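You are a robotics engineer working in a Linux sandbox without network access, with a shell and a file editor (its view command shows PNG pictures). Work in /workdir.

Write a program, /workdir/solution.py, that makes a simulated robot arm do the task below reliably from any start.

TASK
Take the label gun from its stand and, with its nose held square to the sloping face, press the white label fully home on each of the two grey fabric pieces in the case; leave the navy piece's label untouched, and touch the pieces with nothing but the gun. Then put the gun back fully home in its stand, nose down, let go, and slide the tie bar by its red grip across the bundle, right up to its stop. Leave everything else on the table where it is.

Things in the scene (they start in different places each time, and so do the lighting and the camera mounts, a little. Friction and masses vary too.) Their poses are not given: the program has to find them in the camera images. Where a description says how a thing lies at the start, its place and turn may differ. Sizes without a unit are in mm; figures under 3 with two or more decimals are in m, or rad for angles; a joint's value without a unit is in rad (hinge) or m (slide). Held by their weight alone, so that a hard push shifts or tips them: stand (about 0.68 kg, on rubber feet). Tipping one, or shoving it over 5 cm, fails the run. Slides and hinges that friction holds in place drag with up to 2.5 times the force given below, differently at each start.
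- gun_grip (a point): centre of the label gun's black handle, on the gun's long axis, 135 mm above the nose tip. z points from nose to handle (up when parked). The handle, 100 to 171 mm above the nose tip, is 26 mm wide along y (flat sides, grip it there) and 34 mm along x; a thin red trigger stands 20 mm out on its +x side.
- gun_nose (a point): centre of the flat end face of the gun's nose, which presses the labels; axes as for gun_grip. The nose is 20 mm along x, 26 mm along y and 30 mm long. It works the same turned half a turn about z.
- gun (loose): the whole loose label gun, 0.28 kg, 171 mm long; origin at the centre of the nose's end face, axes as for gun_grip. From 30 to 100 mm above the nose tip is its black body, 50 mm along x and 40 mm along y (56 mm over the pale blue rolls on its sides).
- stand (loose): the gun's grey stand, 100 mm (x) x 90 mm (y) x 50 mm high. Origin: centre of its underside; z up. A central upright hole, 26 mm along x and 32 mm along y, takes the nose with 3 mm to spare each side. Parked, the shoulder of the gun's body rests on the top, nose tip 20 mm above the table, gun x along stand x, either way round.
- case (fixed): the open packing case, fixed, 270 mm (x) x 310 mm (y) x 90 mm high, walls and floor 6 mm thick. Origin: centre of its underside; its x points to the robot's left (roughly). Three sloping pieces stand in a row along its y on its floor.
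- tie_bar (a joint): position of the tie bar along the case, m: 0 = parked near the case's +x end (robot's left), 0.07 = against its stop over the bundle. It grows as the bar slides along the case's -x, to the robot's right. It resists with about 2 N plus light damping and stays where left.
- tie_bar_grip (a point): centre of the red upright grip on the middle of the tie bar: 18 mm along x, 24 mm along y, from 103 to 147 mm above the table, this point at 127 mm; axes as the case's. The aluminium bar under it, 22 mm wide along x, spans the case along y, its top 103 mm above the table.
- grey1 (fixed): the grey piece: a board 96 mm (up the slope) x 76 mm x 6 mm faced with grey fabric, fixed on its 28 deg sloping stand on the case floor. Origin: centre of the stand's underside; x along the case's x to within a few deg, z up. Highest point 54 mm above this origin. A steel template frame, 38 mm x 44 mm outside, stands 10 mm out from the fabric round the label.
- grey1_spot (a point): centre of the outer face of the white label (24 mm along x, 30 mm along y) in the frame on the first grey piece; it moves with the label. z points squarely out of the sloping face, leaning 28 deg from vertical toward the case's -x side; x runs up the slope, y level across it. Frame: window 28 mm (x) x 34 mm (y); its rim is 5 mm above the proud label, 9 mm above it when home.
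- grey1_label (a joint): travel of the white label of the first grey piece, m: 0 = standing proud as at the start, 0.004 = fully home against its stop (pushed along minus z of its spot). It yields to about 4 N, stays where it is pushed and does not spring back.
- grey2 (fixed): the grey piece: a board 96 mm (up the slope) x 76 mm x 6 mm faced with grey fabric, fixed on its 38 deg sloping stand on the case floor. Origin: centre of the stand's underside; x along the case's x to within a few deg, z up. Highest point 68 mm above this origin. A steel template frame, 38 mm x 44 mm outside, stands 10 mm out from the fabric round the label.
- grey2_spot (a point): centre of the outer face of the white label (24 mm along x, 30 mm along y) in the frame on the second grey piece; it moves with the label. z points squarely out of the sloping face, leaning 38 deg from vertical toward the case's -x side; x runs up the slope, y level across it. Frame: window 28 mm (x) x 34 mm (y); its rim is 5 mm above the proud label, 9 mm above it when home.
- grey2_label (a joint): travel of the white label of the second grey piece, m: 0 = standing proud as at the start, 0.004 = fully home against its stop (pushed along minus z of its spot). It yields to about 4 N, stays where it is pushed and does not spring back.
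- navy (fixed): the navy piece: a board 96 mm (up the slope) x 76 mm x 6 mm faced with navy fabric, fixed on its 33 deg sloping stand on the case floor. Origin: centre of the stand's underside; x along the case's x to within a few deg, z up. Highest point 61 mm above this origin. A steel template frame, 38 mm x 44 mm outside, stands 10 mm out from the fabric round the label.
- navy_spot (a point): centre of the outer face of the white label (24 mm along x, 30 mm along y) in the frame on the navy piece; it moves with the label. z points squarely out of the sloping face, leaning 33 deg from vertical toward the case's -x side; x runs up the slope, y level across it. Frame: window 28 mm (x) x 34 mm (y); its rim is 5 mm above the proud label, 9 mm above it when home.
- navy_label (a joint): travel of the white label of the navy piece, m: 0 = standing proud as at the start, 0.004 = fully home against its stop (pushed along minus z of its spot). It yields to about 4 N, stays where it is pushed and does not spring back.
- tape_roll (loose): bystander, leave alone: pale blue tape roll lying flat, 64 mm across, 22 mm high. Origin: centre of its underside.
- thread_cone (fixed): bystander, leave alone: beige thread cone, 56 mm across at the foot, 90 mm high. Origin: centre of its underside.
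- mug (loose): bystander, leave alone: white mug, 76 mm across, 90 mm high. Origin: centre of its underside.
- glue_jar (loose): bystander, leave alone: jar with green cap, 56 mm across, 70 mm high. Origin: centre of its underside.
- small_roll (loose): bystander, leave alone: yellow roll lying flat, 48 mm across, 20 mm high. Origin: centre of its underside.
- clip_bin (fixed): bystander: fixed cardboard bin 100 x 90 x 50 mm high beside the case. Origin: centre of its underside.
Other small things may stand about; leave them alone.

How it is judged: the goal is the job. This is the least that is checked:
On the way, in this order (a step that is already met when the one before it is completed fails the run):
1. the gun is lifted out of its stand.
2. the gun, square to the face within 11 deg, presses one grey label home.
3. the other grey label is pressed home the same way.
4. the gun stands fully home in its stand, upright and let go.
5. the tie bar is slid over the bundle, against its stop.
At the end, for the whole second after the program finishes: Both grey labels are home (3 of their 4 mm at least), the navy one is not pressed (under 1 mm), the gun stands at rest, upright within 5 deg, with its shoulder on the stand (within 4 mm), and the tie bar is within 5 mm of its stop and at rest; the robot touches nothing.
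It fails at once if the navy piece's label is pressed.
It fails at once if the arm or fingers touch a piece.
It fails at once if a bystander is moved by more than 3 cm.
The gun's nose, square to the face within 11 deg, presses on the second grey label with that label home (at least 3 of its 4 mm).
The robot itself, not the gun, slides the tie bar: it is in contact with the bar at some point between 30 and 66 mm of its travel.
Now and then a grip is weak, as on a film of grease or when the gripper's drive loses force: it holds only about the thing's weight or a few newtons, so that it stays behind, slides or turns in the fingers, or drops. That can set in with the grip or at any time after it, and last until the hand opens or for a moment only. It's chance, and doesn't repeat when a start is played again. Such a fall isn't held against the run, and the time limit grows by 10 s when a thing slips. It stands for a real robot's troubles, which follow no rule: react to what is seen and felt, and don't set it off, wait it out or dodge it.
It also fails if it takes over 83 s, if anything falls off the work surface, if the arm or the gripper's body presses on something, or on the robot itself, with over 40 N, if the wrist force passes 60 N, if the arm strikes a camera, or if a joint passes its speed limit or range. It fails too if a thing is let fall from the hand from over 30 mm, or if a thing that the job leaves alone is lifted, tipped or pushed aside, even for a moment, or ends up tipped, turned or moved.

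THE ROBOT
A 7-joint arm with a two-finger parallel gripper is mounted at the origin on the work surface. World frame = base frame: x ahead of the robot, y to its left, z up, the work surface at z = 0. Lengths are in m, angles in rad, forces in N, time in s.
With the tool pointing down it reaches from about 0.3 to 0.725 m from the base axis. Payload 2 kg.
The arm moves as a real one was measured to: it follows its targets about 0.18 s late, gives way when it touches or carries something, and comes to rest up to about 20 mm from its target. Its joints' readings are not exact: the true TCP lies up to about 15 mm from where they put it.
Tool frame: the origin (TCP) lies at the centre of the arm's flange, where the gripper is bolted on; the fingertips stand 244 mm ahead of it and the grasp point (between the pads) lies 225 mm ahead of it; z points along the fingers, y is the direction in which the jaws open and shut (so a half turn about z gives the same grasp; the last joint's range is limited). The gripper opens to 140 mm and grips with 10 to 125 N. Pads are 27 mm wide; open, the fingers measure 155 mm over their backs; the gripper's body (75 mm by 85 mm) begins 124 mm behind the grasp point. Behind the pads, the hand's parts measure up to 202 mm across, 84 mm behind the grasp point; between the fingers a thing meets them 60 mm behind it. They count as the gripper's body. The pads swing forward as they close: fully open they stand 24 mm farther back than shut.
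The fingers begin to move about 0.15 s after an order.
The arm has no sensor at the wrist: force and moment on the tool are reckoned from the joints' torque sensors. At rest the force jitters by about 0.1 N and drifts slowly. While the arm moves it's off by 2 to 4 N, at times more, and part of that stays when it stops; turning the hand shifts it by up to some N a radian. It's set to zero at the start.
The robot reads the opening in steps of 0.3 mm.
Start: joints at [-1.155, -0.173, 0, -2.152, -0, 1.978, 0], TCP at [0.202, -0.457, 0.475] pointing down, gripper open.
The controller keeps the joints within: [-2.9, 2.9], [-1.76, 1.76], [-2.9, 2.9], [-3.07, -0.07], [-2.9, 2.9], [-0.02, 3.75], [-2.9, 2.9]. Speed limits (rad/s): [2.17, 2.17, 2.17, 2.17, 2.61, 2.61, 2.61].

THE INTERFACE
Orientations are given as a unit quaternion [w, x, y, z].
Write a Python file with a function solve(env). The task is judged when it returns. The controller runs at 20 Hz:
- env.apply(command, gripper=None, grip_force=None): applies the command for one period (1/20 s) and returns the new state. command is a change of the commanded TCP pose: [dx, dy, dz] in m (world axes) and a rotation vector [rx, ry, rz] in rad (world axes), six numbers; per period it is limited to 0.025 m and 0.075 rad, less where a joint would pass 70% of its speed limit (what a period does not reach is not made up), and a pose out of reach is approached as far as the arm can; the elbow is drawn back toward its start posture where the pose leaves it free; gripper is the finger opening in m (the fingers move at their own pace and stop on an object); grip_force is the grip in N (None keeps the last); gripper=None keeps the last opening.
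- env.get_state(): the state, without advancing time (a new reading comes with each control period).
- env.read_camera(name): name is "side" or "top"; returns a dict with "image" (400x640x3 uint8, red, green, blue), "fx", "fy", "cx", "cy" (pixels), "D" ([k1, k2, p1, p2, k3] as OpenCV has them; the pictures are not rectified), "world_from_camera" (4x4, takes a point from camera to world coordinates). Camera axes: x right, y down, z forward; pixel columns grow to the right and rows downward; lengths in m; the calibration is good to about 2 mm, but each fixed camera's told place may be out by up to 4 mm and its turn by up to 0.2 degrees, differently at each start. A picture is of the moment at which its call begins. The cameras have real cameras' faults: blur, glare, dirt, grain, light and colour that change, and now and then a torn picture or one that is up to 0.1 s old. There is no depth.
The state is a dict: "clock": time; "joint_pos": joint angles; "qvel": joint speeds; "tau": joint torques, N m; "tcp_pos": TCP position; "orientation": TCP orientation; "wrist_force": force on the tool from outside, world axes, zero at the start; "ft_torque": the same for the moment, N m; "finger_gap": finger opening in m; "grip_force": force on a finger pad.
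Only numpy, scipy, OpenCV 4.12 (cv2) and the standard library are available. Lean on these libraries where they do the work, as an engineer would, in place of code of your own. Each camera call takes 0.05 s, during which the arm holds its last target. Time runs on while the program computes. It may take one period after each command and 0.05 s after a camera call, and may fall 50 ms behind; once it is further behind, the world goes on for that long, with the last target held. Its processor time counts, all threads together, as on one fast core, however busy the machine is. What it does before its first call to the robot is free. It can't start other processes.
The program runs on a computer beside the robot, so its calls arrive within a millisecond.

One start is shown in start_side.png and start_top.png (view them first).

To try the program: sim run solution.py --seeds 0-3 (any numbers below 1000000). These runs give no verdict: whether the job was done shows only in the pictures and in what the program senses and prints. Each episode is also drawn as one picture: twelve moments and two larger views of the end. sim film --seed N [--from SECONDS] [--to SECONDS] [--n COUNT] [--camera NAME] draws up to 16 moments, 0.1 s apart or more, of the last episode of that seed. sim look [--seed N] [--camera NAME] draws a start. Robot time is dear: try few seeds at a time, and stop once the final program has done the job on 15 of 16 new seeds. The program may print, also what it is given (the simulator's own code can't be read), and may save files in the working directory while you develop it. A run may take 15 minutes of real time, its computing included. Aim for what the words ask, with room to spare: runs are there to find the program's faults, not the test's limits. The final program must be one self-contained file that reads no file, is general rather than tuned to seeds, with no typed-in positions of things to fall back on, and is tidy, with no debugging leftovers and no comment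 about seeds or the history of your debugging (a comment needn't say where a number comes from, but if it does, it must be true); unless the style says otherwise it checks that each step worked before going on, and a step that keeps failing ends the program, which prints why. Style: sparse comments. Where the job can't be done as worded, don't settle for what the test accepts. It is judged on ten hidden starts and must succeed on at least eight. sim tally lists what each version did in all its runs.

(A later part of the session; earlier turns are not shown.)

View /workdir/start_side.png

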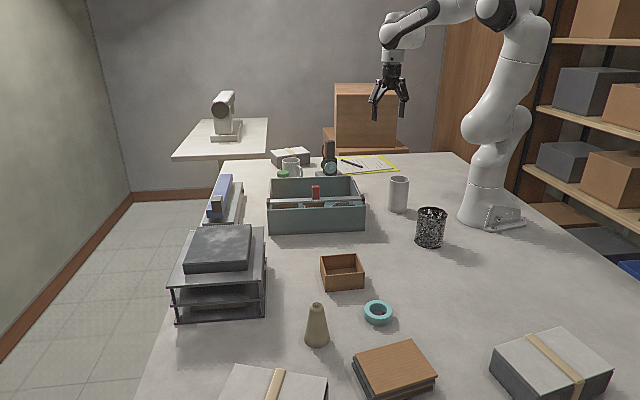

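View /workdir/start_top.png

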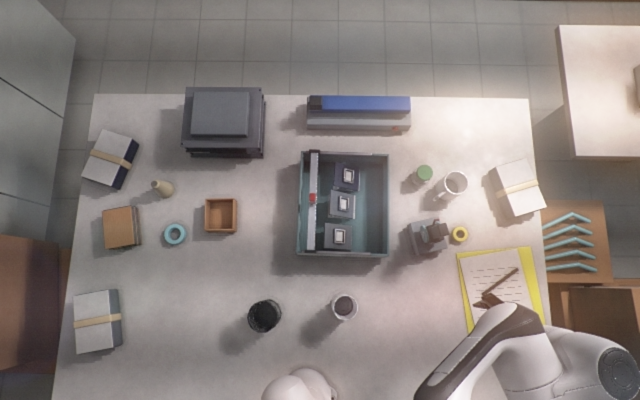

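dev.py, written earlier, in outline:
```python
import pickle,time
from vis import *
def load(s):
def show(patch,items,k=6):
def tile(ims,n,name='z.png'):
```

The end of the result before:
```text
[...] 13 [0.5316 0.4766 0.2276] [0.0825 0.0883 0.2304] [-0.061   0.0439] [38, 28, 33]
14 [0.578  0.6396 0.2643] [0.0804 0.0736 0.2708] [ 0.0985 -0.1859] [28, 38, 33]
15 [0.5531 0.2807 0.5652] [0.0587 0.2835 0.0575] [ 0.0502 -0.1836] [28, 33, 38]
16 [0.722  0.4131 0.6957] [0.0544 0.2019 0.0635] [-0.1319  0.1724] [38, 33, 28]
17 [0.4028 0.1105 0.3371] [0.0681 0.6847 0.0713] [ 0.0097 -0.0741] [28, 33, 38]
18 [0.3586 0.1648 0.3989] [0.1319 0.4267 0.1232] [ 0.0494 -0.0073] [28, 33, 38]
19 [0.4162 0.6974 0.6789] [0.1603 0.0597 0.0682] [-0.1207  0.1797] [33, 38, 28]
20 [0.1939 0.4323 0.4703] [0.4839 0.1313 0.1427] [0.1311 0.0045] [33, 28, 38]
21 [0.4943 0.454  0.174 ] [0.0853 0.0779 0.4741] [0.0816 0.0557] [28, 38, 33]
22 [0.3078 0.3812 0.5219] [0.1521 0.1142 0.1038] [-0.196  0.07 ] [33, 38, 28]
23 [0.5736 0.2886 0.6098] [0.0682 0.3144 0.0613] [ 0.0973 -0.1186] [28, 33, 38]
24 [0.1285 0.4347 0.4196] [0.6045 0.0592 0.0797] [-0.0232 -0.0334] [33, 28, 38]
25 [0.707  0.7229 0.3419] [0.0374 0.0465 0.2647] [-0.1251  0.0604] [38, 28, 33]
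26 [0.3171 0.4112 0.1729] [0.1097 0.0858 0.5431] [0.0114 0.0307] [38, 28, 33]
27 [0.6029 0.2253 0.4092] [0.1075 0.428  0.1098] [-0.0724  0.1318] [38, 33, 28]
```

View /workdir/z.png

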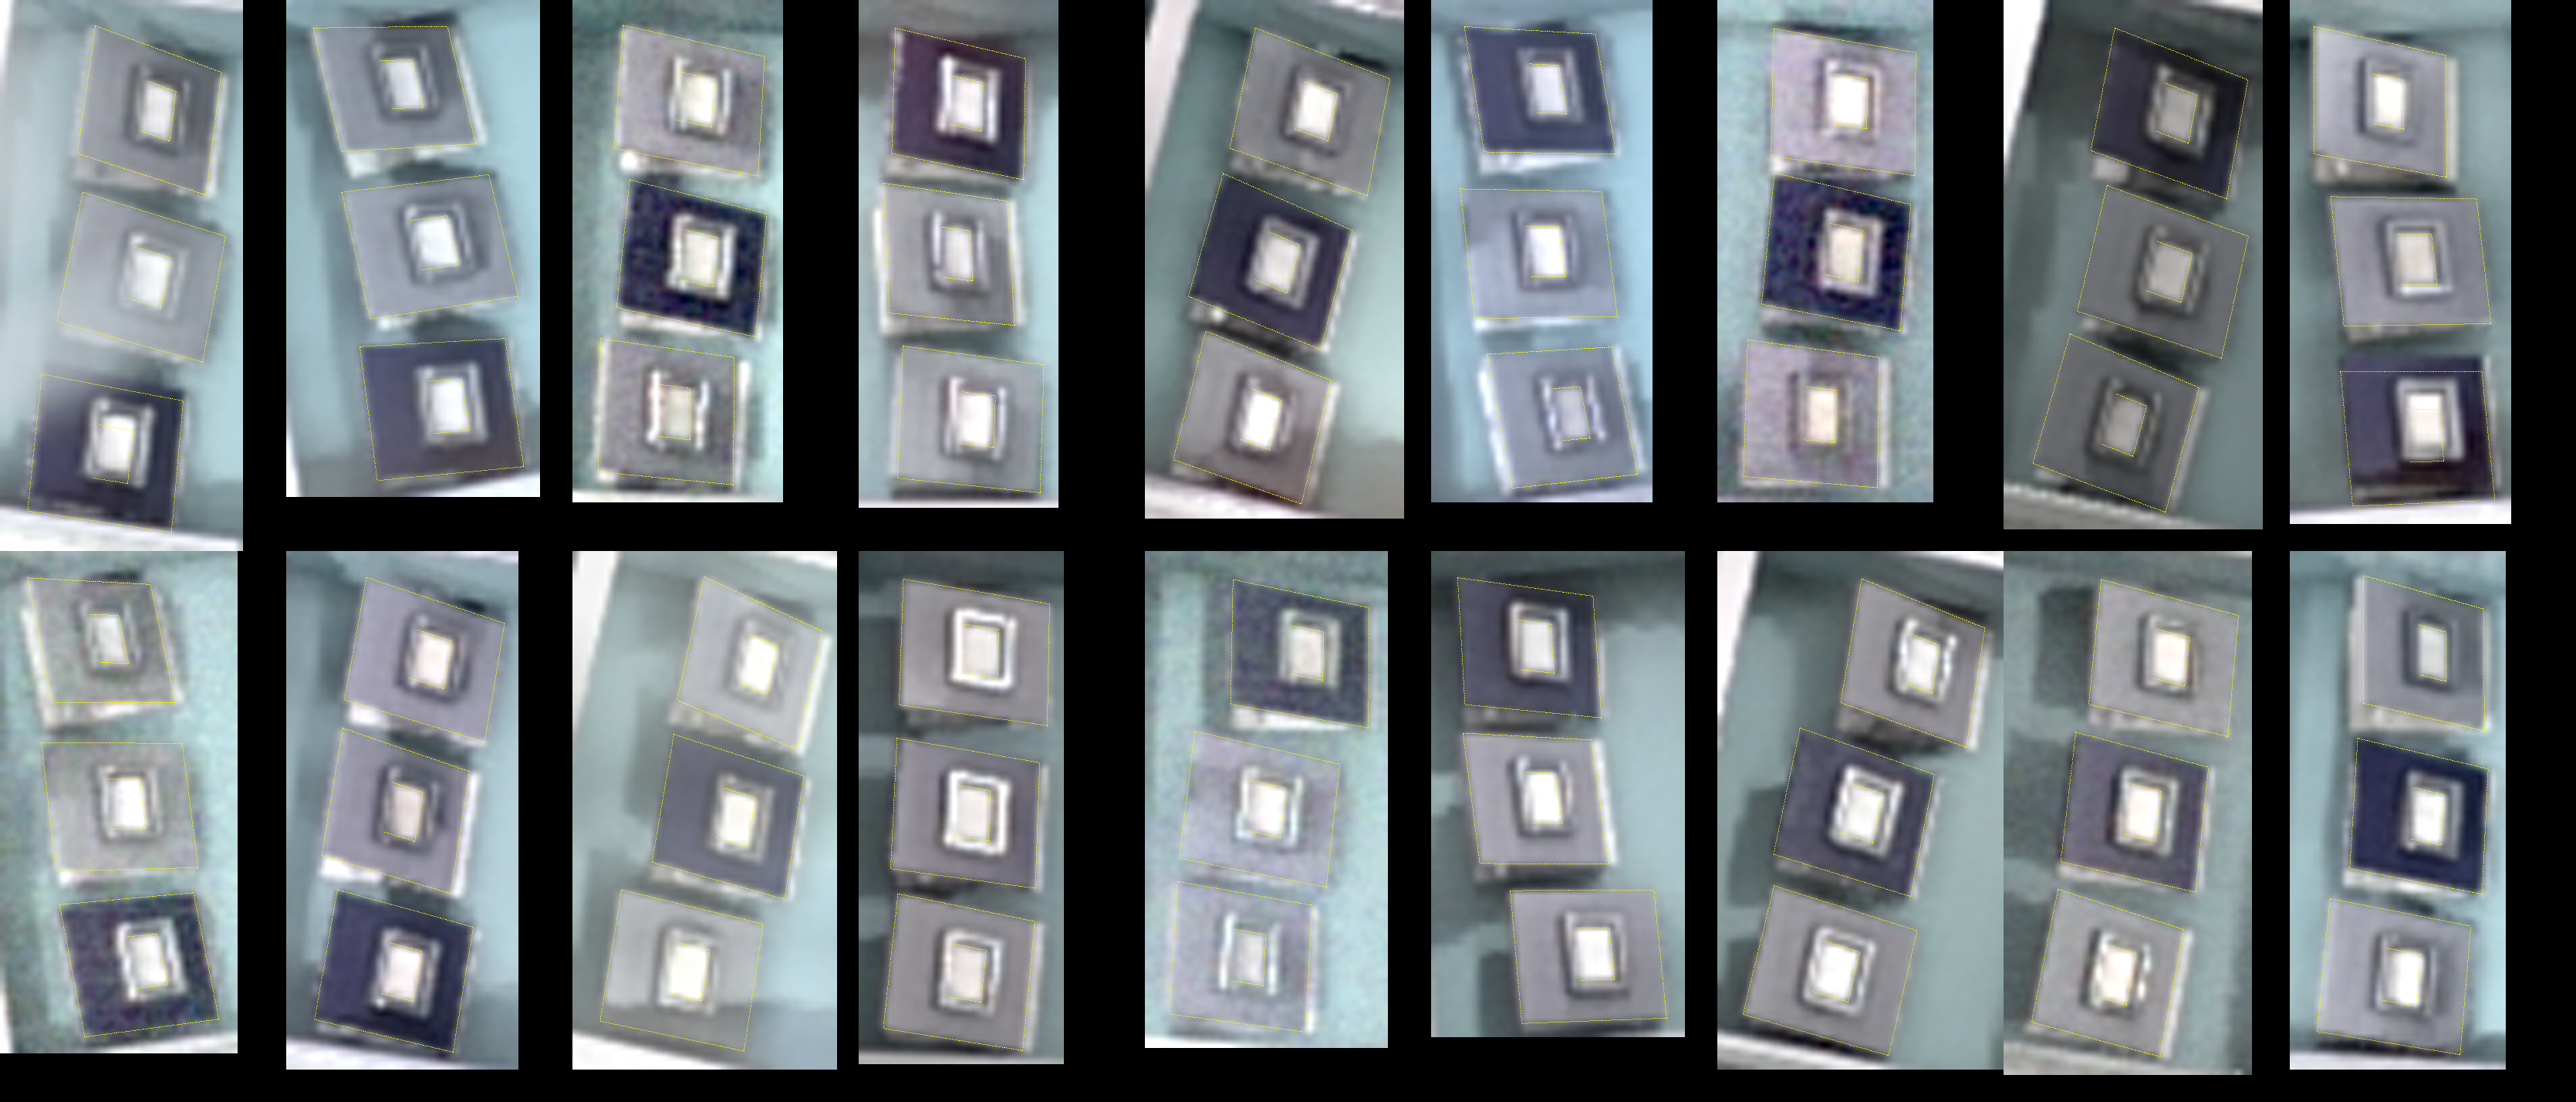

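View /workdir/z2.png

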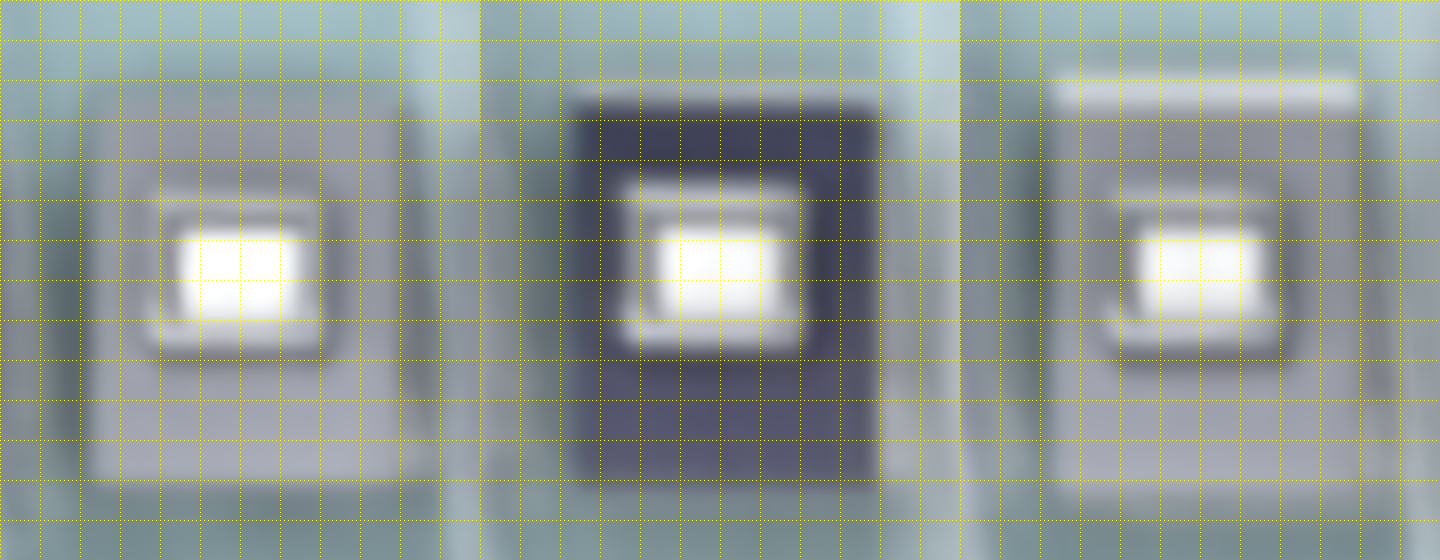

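```bash
cd /workdir; mkdir -p logs; cat > exp1_body.py <<'E'

import pickle, time
DOWN = pose(r=(np.pi, 0, 0))
def tcp(s):
    T=np.eye(4);T[:3,:3]=Rot.from_quat(s['orientation'],scalar_first=True).as_matrix();T[:3,3]=s['tcp_pos'];return T
def solve(env):
    LOG=[];SH=[]
    s=env.get_state();cmd=tcp(s)
    def shots(tag):
        d={'top':[],'side':[]}
        for i in range(3):
            for c in d: d[c].append(env.read_camera(c))
        d['state']=env.get_state();d['tag']=tag;SH.append(d);return View(d['top']),View(d['side'])
    def step(T,g=None):
        nonlocal cmd
        s=env.apply(np.r_[T[:3,3]-cmd[:3,3],turn(cmd,T)],gripper=g);cmd=T.copy();LOG.append((cmd,s));return s
    def move(T,dur,wait=1.0,g=None):
        A=cmd.copy();r=turn(A,T);n=int(dur*20)
        for i in range(1,n+1):
            u=i/n;u=u*u*(3-2*u);P=pose(r=r*u)@A;P[:3,3]=A[:3,3]+u*(T[:3,3]-A[:3,3]);step(P,g)
        for i in range(int(wait*20)): s=step(T,g)
        print(round(s['clock'],2),np.round((tcp(s)[:3,3]-T[:3,3])*1000,1),np.round(np.degrees(turn(T,tcp(s))),2),np.round(s['wrist_force'],1))
    top,side=shots('start');c=spot_case(top);g,_=spot_gun([top,side],planar(*c))
    H=planar(*g,0.02)@pose((0,0,.135+.225))@DOWN
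    move(pose((0,0,.12))@H,3);shots('hi')
    move(pose((0,0,.085))@H,.8,g=.07);shots('hover70')
    for d in ((.003,0,0),(.006,0,0),(.003,0,0),(0,0,0),(0,.003,0),(0,.006,0),(0,0,0),(0,0,.003),(0,0,0)):
        move(pose(np.add(d,(0,0,.085)))@H,.1,.6)
    move(pose((0,0,.085))@H,.1,1.0,g=0.026);shots('hover26')
    move(pose((0,0,.15))@H,.8,.1)
    F=planar(*c,0.045)@pose(r=(0,-.58,0))@pose((0,0,.135+.225+.04))@DOWN
    move(pose((0,0,.1))@F,3,.1);move(F,1);shots('press')
    move(pose((0,0,.15))@F,1,.1)
    B=planar(*c)@pose((.1,0,.19+.225))@DOWN
    move(B,2.,g=.06);shots('bar')
    pickle.dump((LOG,SH),open(f'logs/e1_{int(g[1]>0)}.pkl','wb'))
E
cat vis.py exp1_body.py > exp1.py; sim run exp1.py --seeds 0,6
```

```text
seed 0: ran (26.57 s, 0.17 s of it while the program computed)
  peaks (forces smoothed over 0.04 s; joint_speed as a share of its limit): {'wrist_N': 1.26, 'joint_speed': 0.56}
  printed:
    4.47 [-1.  -1.5 -6.9] [ 0.16 -0.63  0.46] [-4.9 -1.7 -1.1]
    6.57 [ 1.7  0.4 -3.5] [-1.11  0.07  0.01] [-4.8 -1.1 -0.7]
    7.57 [-0.2 -0.4 -4.2] [-1.19 -0.02 -0.37] [-3.7 -0.9 -0.9]
    8.27 [-2.1 -1.5 -4.6] [-1.25 -0.1  -0.71] [-4.9 -1.3 -0.1]
    8.97 [-0.1  0.  -5. ] [-1.24 -0.06 -0.73] [-5.4 -1.8 -0.4]
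    9.67 [ 1.9  1.4 -5.2] [-1.24 -0.03 -0.7 ] [-5.2 -2.4 -0.2]
    10.37 [ 0.6  0.3 -5.3] [-1.26 -0.03 -0.58] [-5.1 -2.   0.3]
    11.07 [-0.7 -0.8 -5.3] [-1.25 -0.03 -0.44] [-5.  -1.5 -0.5]
    11.77 [ 2.   1.5 -5.4] [-1.29 -0.05 -0.88] [-4.7 -1.3 -0.8]
    12.47 [ 1.8  1.6 -7.9] [-1.27 -0.09 -0.91] [-4.8 -0.9 -1.2]
    13.17 [ 1.8  1.6 -4.9] [-1.28 -0.09 -0.92] [-4.4 -0.9 -1. ]
    14.27 [ 1.8  1.6 -5. ] [-1.28 -0.09 -0.92] [-5.  -0.7 -0.9]
    15.47 [ 0.5  0.5 -9.4] [-0.56 -1.09 -1.  ] [-6.2 -1.1 -0.4]
    18.57 [-7.   3.2 -5. ] [-0.3   0.75 -1.65] [-4.  -6.2 -2.5]
    20.57 [ 2.   0.3 -4.4] [ 0.69  1.34 -0.2 ] [-3.3 -6.6 -2.8]
    21.97 [-0.6  1.  -9.2] [ 0.96 -1.3   0.27] [-6.  -4.8 -2.6]
    24.97 [-5.5 -1.3 -4.3] [1.12 0.93 0.71] [-5.8 -6.7 -0. ]
seed 6: ran (26.61 s, 0.21 s of it while the program computed)
  peaks (forces smoothed over 0.04 s; joint_speed as a share of its limit): {'wrist_N': 1.28, 'joint_speed': 0.31}
  printed:
    4.46 [-2.5  2.9 -5. ] [ 0.02 -0.72 -1.13] [-3.2 -1.  -1. ]
    6.56 [ 1.6  0.1 -2.1] [ 0.03  0.76 -0.98] [-4.2  0.  -0.4]
    7.56 [-0.6  1.2 -2.2] [-0.17  0.85 -0.88] [-3.  -1.1  0.8]
    8.26 [-2.8  2.4 -2.3] [-0.25  0.87 -0.83] [-3.5 -0.6  0.4]
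    8.96 [-0.5  1.2 -2.4] [-0.24  0.87 -0.94] [-3.8  0.5  0.7]
    9.66 [ 1.8 -0.1 -2.4] [-0.23  0.88 -0.94] [-2.2 -2.2  0. ]
    10.36 [ 3.  -0.9 -2.4] [-0.22  0.87 -0.75] [-4.2  0.5  0.8]
    11.06 [ 4.1 -1.7 -3.1] [-0.17  0.93 -0.57] [-5.2 -1.   0.3]
    11.76 [ 1.7  0.1 -3.1] [-0.24  0.96 -0.92] [-2.9 -0.2  0.6]
    12.46 [ 1.7  0.1 -6.1] [-0.22  0.95 -0.93] [-3.3 -0.7  0.7]
    13.16 [ 1.7  0.  -3.1] [-0.21  0.94 -0.94] [-3.  -0.8  0.2]
    14.26 [ 1.6 -0.  -3.1] [-0.21  0.94 -0.94] [-2.8 -1.3 -0. ]
    15.46 [ 0.5  0.5 -8.6] [-0.8  -0.14 -1.02] [-3.5 -0.9  0.3]
    18.56 [ 3.9 -0.4 -2.2] [-0.98  1.13 -1.27] [-3.2 -3.6 -0.2]
    20.56 [-0.1 -1.8 -3.2] [ 0.22  1.77 -0.27] [-4.  -3.   1.6]
    21.96 [-0.6  2.6 -9.3] [-0.62 -0.38  0.87] [-4.  -2.6 -0.5]
    24.96 [-1.1 -0.8 -0.8] [1.16 1.02 0.65] [-3.8 -5.2  0.8]
seed 0 drawn, picture: /workdir/pics/film_30_0.png
seed 6 drawn, picture: /workdir/pics/film_30_6.png
2 run
```

```bash
cd /workdir; cat > t7.py <<'E'
from dev import *
def tcp(s):
    T=np.eye(4);T[:3,:3]=Rot.from_quat(s['orientation'],scalar_first=True).as_matrix();T[:3,3]=s['tcp_pos'];return T
ims=[]
for k in (1,0):
    LOG,SH=pickle.load(open(f'logs/e1_{k}.pkl','rb'))
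    for c in ('top','side'):
        for d in SH[1:]:
            v=View(d[c]);T=tcp(d['state']);g=d['state']['finger_gap']*500;tip=244-24*(g/70)**2
            pads=[box((-13.5,13.5),(s*g,s*(g+7.5)),(tip-65,tip),'dark') for s in (-1,1)]
            u=v.project(carry(T,(0,0,.19))).astype(int);r=48
            lo=np.maximum(u-r,0);im=cv2.resize((v.image[lo[1]:lo[1]+2*r,lo[0]:lo[0]+2*r,::-1]**.8*255).astype(np.uint8),None,fx=5,fy=5,interpolation=cv2.INTER_CUBIC)
            for p in pads:
                q=((v.project(carry(T,p.edges(carry(inv(T),v.eye),.002)[0]))-lo+.5)*5).astype(int).clip(0,479);im[q[:,1],q[:,0]]=(0,255,255)
            ims.append(im)
tile(ims,5)
LOG,SH=pickle.load(open(f'logs/e1_1.pkl','rb'))
for cmd,s in LOG[50:175:2]: print(round(s['clock'],2),cmd[:3,3]*1000,(s['tcp_pos']-cmd[:3,3])*1000,s['wrist_force'],round(s['finger_gap'],4))
E
python3 t7.py
```

View /workdir/z.png

```text
3.02 [466.8484 299.1121 498.3882] [-31.2409 -48.3135  -3.3253] [-4.2328 -1.2129 -1.1062] 0.1401
3.12 [473.3682 317.6956 499.0009] [-27.8701 -42.1818  -3.1597] [-5.0543 -0.6425 -0.8342] 0.1401
3.22 [478.4449 332.166  499.4779] [-23.6488 -35.0519  -3.3065] [-4.7846 -0.75    0.6037] 0.1401
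3.32 [481.9531 342.1656 499.8076] [-19.0619 -26.5036  -4.0129] [-5.2198 -0.4551  0.4438] 0.1401
3.42 [483.7673 347.3368 499.9781] [-14.4682 -17.2468  -4.9033] [-4.9446 -1.142  -1.3231] 0.1401
3.52 [484. 348. 500.] [-9.605  -8.3969 -5.6096] [-5.1688 -0.5124 -0.9962] 0.1401
3.62 [484. 348. 500.] [-5.9184 -3.7586 -6.249 ] [-5.0029 -2.659  -2.1899] 0.1401
3.72 [484. 348. 500.] [-3.6823 -2.659  -6.5184] [-4.8872 -1.4616 -1.6314] 0.1401
3.82 [484. 348. 500.] [-2.6774 -2.8261 -6.2298] [-4.5011 -2.6241 -0.519 ] 0.1401
3.92 [484. 348. 500.] [-2.2471 -2.6709 -5.9256] [-5.3903 -1.5257 -0.577 ] 0.1401
4.02 [484. 348. 500.] [-2.043  -2.2922 -5.9378] [-6.0465 -0.508  -0.2394] 0.1401
4.12 [484. 348. 500.] [-1.8786 -1.9595 -6.1629] [-5.2327 -1.0864 -0.4647] 0.1401
4.22 [484. 348. 500.] [-1.6707 -1.7532 -6.4315] [-4.6302 -0.4605 -0.5568] 0.1401
4.32 [484. 348. 500.] [-1.4208 -1.6286 -6.6616] [-4.8156 -1.037  -1.6246] 0.1401
4.42 [484. 348. 500.] [-1.1682 -1.5271 -6.8514] [-5.7481 -1.2199 -2.1205] 0.1401
4.82 [484.     348.     499.6069] [-0.7171 -1.1754 -6.776 ] [-5.7874 -1.6696 -0.7323] 0.1401
4.92 [484.   348.   496.77] [-0.5664 -1.3293 -3.9909] [-5.4498 -1.4186 -0.7919] 0.1401
5.02 [484.     348.     491.8823] [-0.356  -1.4899  0.6085] [-6.0736 -1.3642 -1.6155] 0.1177
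5.12 [484.     348.     485.7642] [-0.2029 -1.4146  6.0989] [-5.8588 -1.8736 -0.5766] 0.0926
5.22 [484.     348.     479.2358] [ 0.0368 -1.0611 10.5426] [-5.2367 -1.9044  1.2092] 0.0706
5.32 [484.     348.     473.1177] [ 0.1507 -0.8905 12.1056] [-4.4757 -0.9744 -2.0904] 0.07
5.42 [484.   348.   468.23] [ 0.4969 -0.6837 10.7491] [-5.9291 -2.1703 -0.4276] 0.07
5.52 [484.     348.     465.3931] [ 0.9326 -0.4624  6.9636] [-4.7457 -2.4542 -0.6259] 0.07
5.62 [484. 348. 465.] [ 1.2519 -0.3331  1.8756] [-6.0741 -1.4288 -0.7515] 0.07
5.72 [484. 348. 465.] [ 1.3908 -0.3063 -1.243 ] [-3.688  -2.3264 -1.381 ] 0.07
5.82 [484. 348. 465.] [ 1.4214 -0.2886 -2.0169] [-5.2182 -0.842  -0.6101] 0.07
5.92 [484. 348. 465.] [ 1.4624 -0.1187 -2.2291] [-4.4641 -1.6982 -0.4816] 0.07
6.02 [484. 348. 465.] [ 1.4747  0.0398 -2.4504] [-4.6907 -0.9403 -0.8073] 0.07
6.12 [484. 348. 465.] [ 1.4995  0.1451 -2.666 ] [-4.759  -0.5754 -1.4579] 0.07
6.22 [484. 348. 465.] [ 1.5379  0.2212 -2.8685] [-4.0741 -1.3344 -1.1839] 0.07
6.32 [484. 348. 465.] [ 1.5812  0.2824 -3.0541] [-4.4572 -0.7448 -1.1738] 0.07
6.42 [484. 348. 465.] [ 1.6162  0.3454 -3.2312] [-4.4659 -1.1129 -0.8977] 0.07
6.52 [484. 348. 465.] [ 1.6428  0.4104 -3.3904] [-4.5713 -1.0732 -0.5225] 0.07
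6.92 [485.5 348.  465. ] [ 0.1828  0.5751 -3.7275] [-5.2567 -0.1892 -0.4634] 0.07
7.02 [487. 348. 465.] [-1.1401  0.3785 -3.738 ] [-5.4813 -0.6593 -1.2228] 0.07
7.12 [487. 348. 465.] [-0.5949 -0.2243 -3.785 ] [-5.5649 -0.1863 -0.2514] 0.07
7.22 [487. 348. 465.] [-0.1599 -0.7214 -3.8795] [-4.7887  0.0213 -0.5222] 0.07
7.32 [487. 348. 465.] [-0.0287 -0.8288 -3.9859] [-4.3688 -1.0478 -1.0318] 0.07
7.42 [487. 348. 465.] [-0.085  -0.6834 -4.0878] [-4.5915 -1.4109 -1.0417] 0.07
7.52 [487. 348. 465.] [-0.1717 -0.5018 -4.1829] [-3.765  -1.1327 -1.0738] 0.07
7.62 [488.5 348.  465. ] [-1.7143 -0.3846 -4.2725] [-3.4987 -0.8128 -1.1014] 0.07
7.72 [490. 348. 465.] [-3.1072 -0.4494 -4.3428] [-3.5271 -0.4973 -1.4784] 0.07
7.82 [490. 348. 465.] [-2.6174 -0.9823 -4.3836] [-3.9392 -1.4327 -0.8707] 0.07
7.92 [490. 348. 465.] [-2.165  -1.5285 -4.4396] [-3.7059 -0.634  -0.6379] 0.07
8.02 [490. 348. 465.] [-1.9768 -1.7412 -4.5051] [-4.3947 -1.3542 -0.3387] 0.07
8.12 [490. 348. 465.] [-1.9927 -1.6778 -4.5652] [-4.1871 -1.0203 -0.3851] 0.07
8.22 [490. 348. 465.] [-2.0736 -1.5289 -4.6221] [-4.5415 -1.1233 -0.2021] 0.07
8.32 [488.5 348.  465. ] [-0.6263 -1.4211 -4.6748] [-4.9327 -1.3224  0.2406] 0.07
8.42 [487. 348. 465.] [ 0.7745 -1.2602 -4.7273] [-5.4314 -1.5977  0.2787] 0.07
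8.52 [487. 348. 465.] [ 0.3681 -0.6749 -4.7751] [-4.5231 -1.7067 -0.0713] 0.07
8.62 [487. 348. 465.] [-0.037  -0.0948 -4.8186] [-4.8622 -1.882  -0.7992] 0.07
8.72 [487. 348. 465.] [-0.2045  0.1559 -4.8645] [-5.1002 -1.6119 -0.5167] 0.07
8.82 [487. 348. 465.] [-0.1891  0.1466 -4.9043] [-5.1699 -1.229  -0.6953] 0.07
8.92 [487. 348. 465.] [-0.1143  0.0558 -4.9449] [-5.0561 -1.4066 -0.3989] 0.07
9.02 [485.5 348.  465. ] [ 1.4377 -0.0055 -4.9844] [-5.6346 -1.8872 -0.3697] 0.07
9.12 [484. 348. 465.] [ 2.864   0.1095 -5.0164] [-5.5812 -2.28   -0.3578] 0.07
9.22 [484. 348. 465.] [ 2.4281  0.7253 -5.0446] [-5.4322 -1.9616  0.0058] 0.07
9.32 [484. 348. 465.] [ 1.9888  1.3453 -5.0713] [-5.0197 -1.3019  0.6307] 0.07
9.42 [484. 348. 465.] [ 1.8025  1.6131 -5.0987] [-4.6227 -1.4584 -0.4458] 0.07
9.52 [484. 348. 465.] [ 1.8174  1.6009 -5.1263] [-4.4479 -1.6542 -0.6904] 0.07
9.62 [484. 348. 465.] [ 1.8986  1.4953 -5.1498] [-4.7491 -1.9246 -0.449 ] 0.07
9.72 [484.  349.5 465. ] [ 1.9565 -0.0769 -5.1722] [-4.9701 -2.5021 -0.5353] 0.07
9.82 [484. 351. 465.] [ 1.8555 -1.4305 -5.1944] [-4.3209 -2.5302  0.0413] 0.07
```

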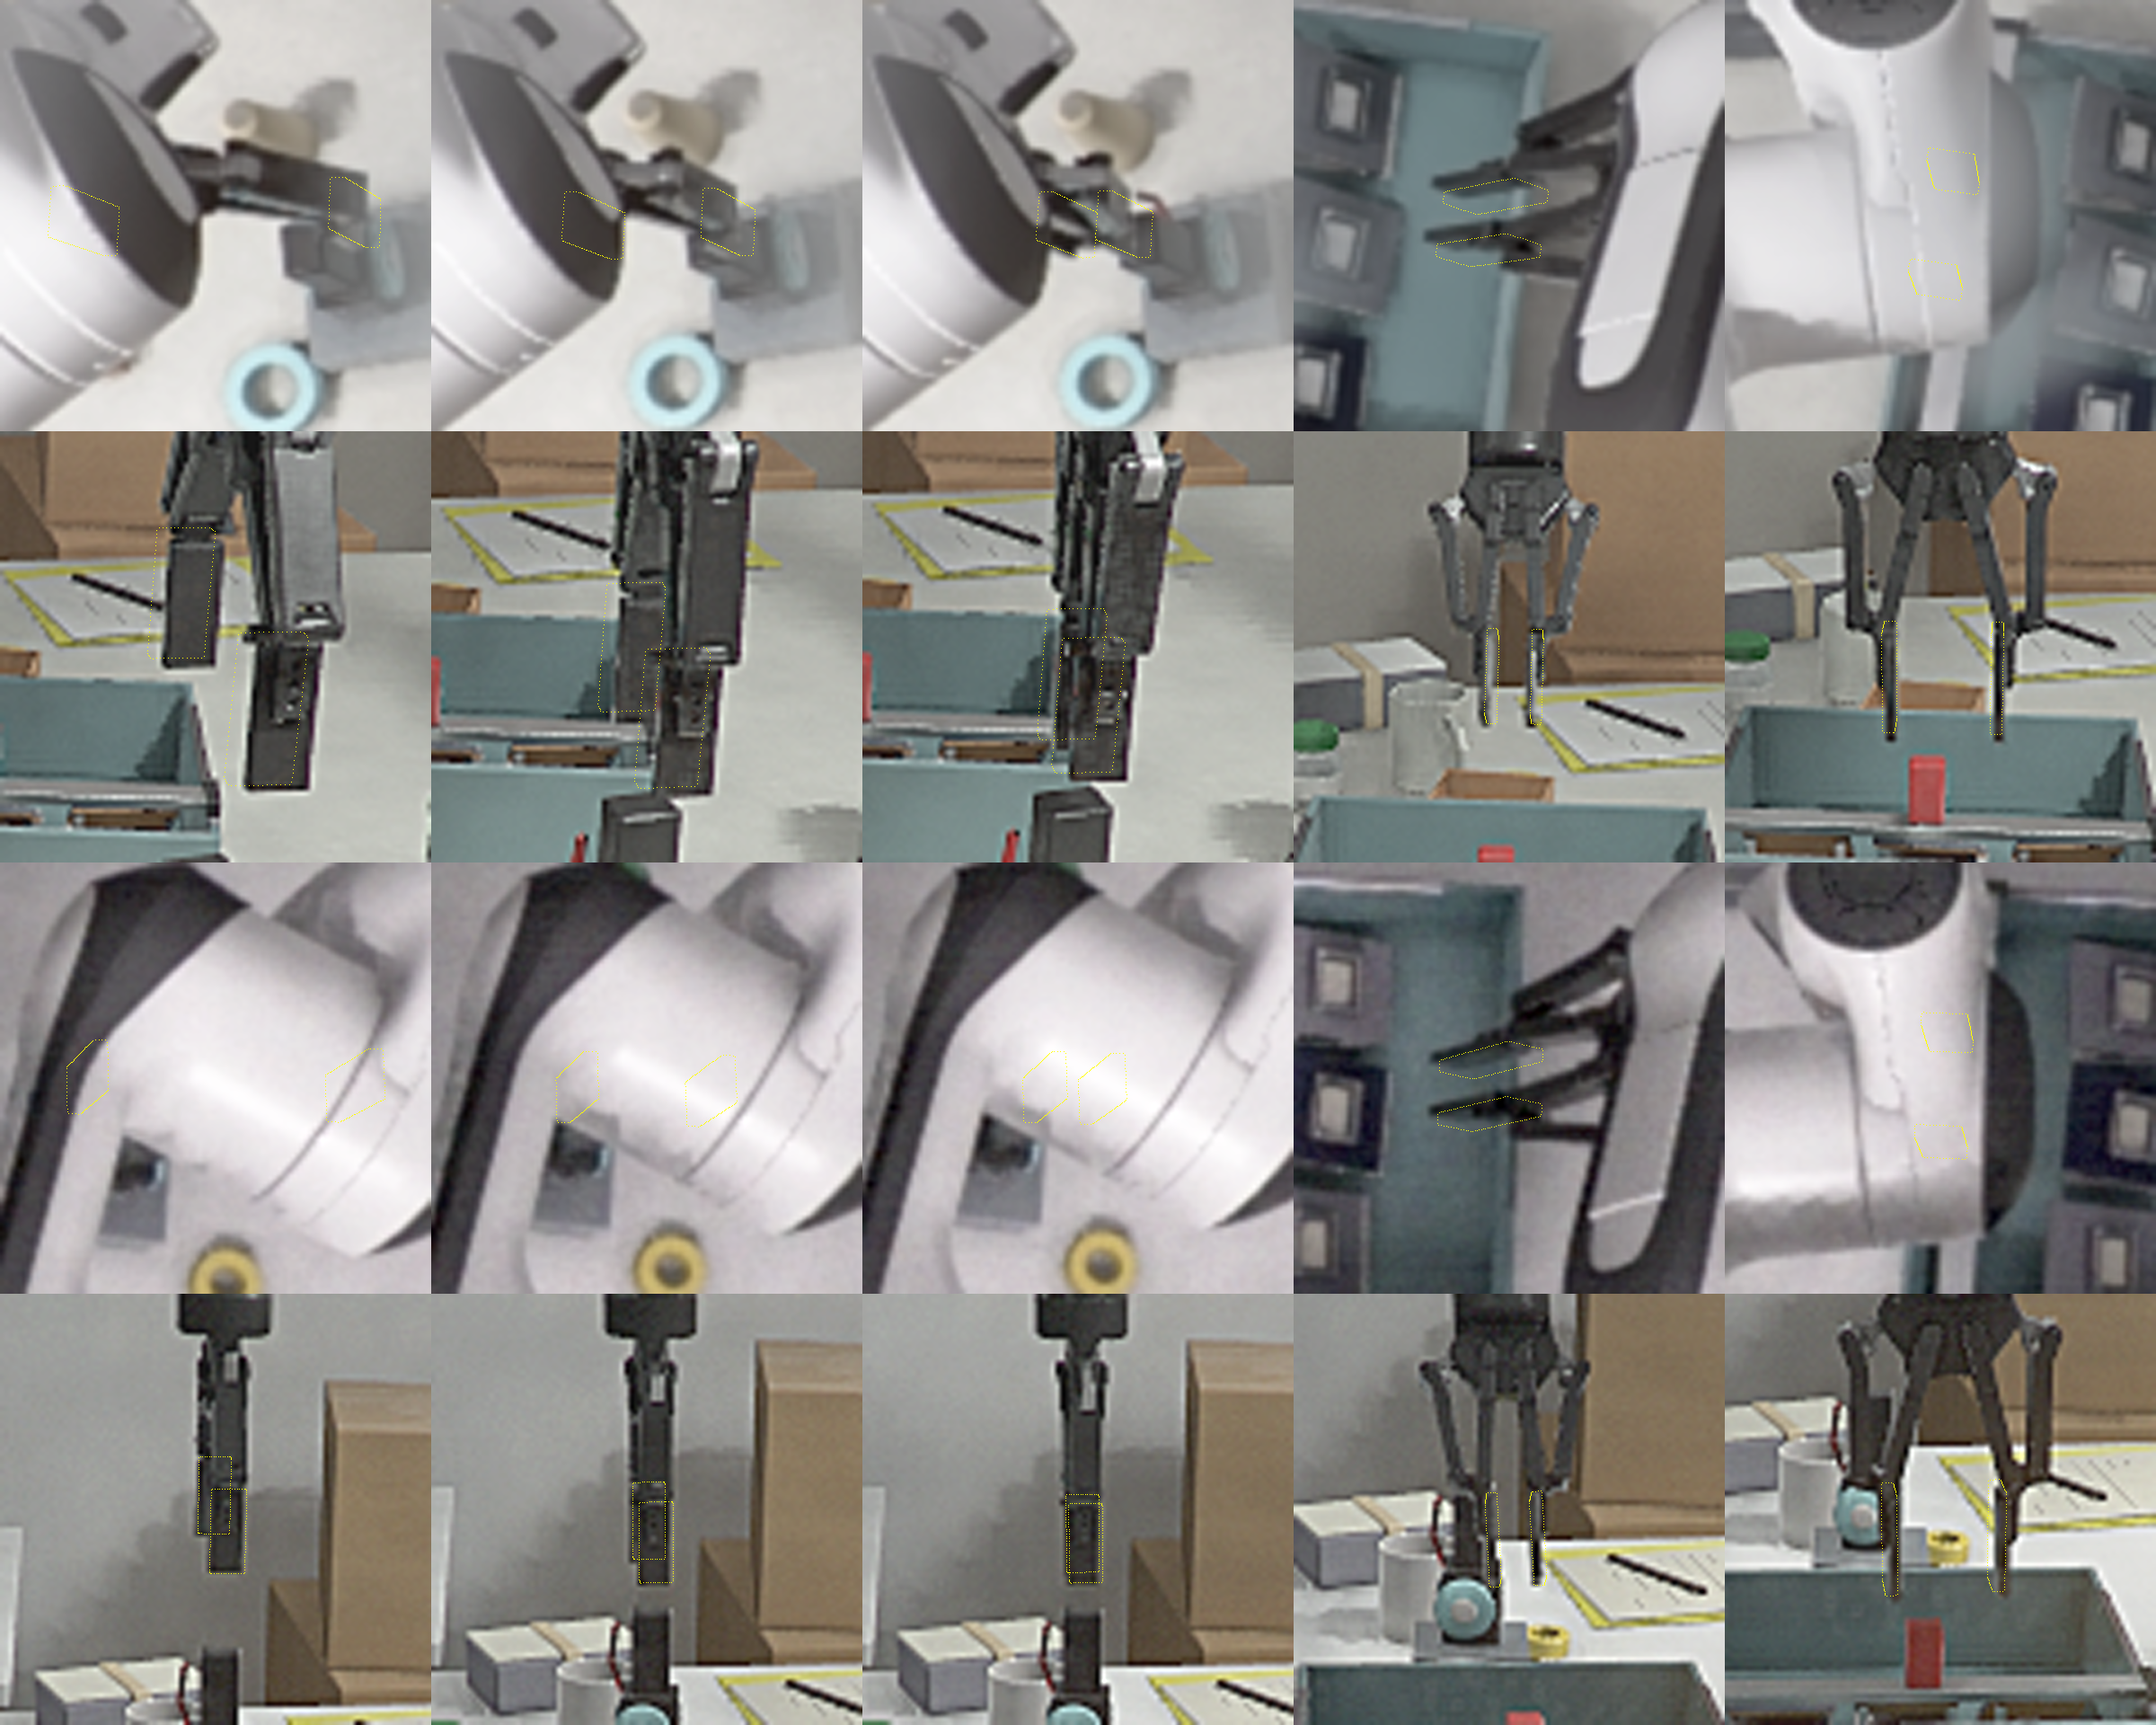

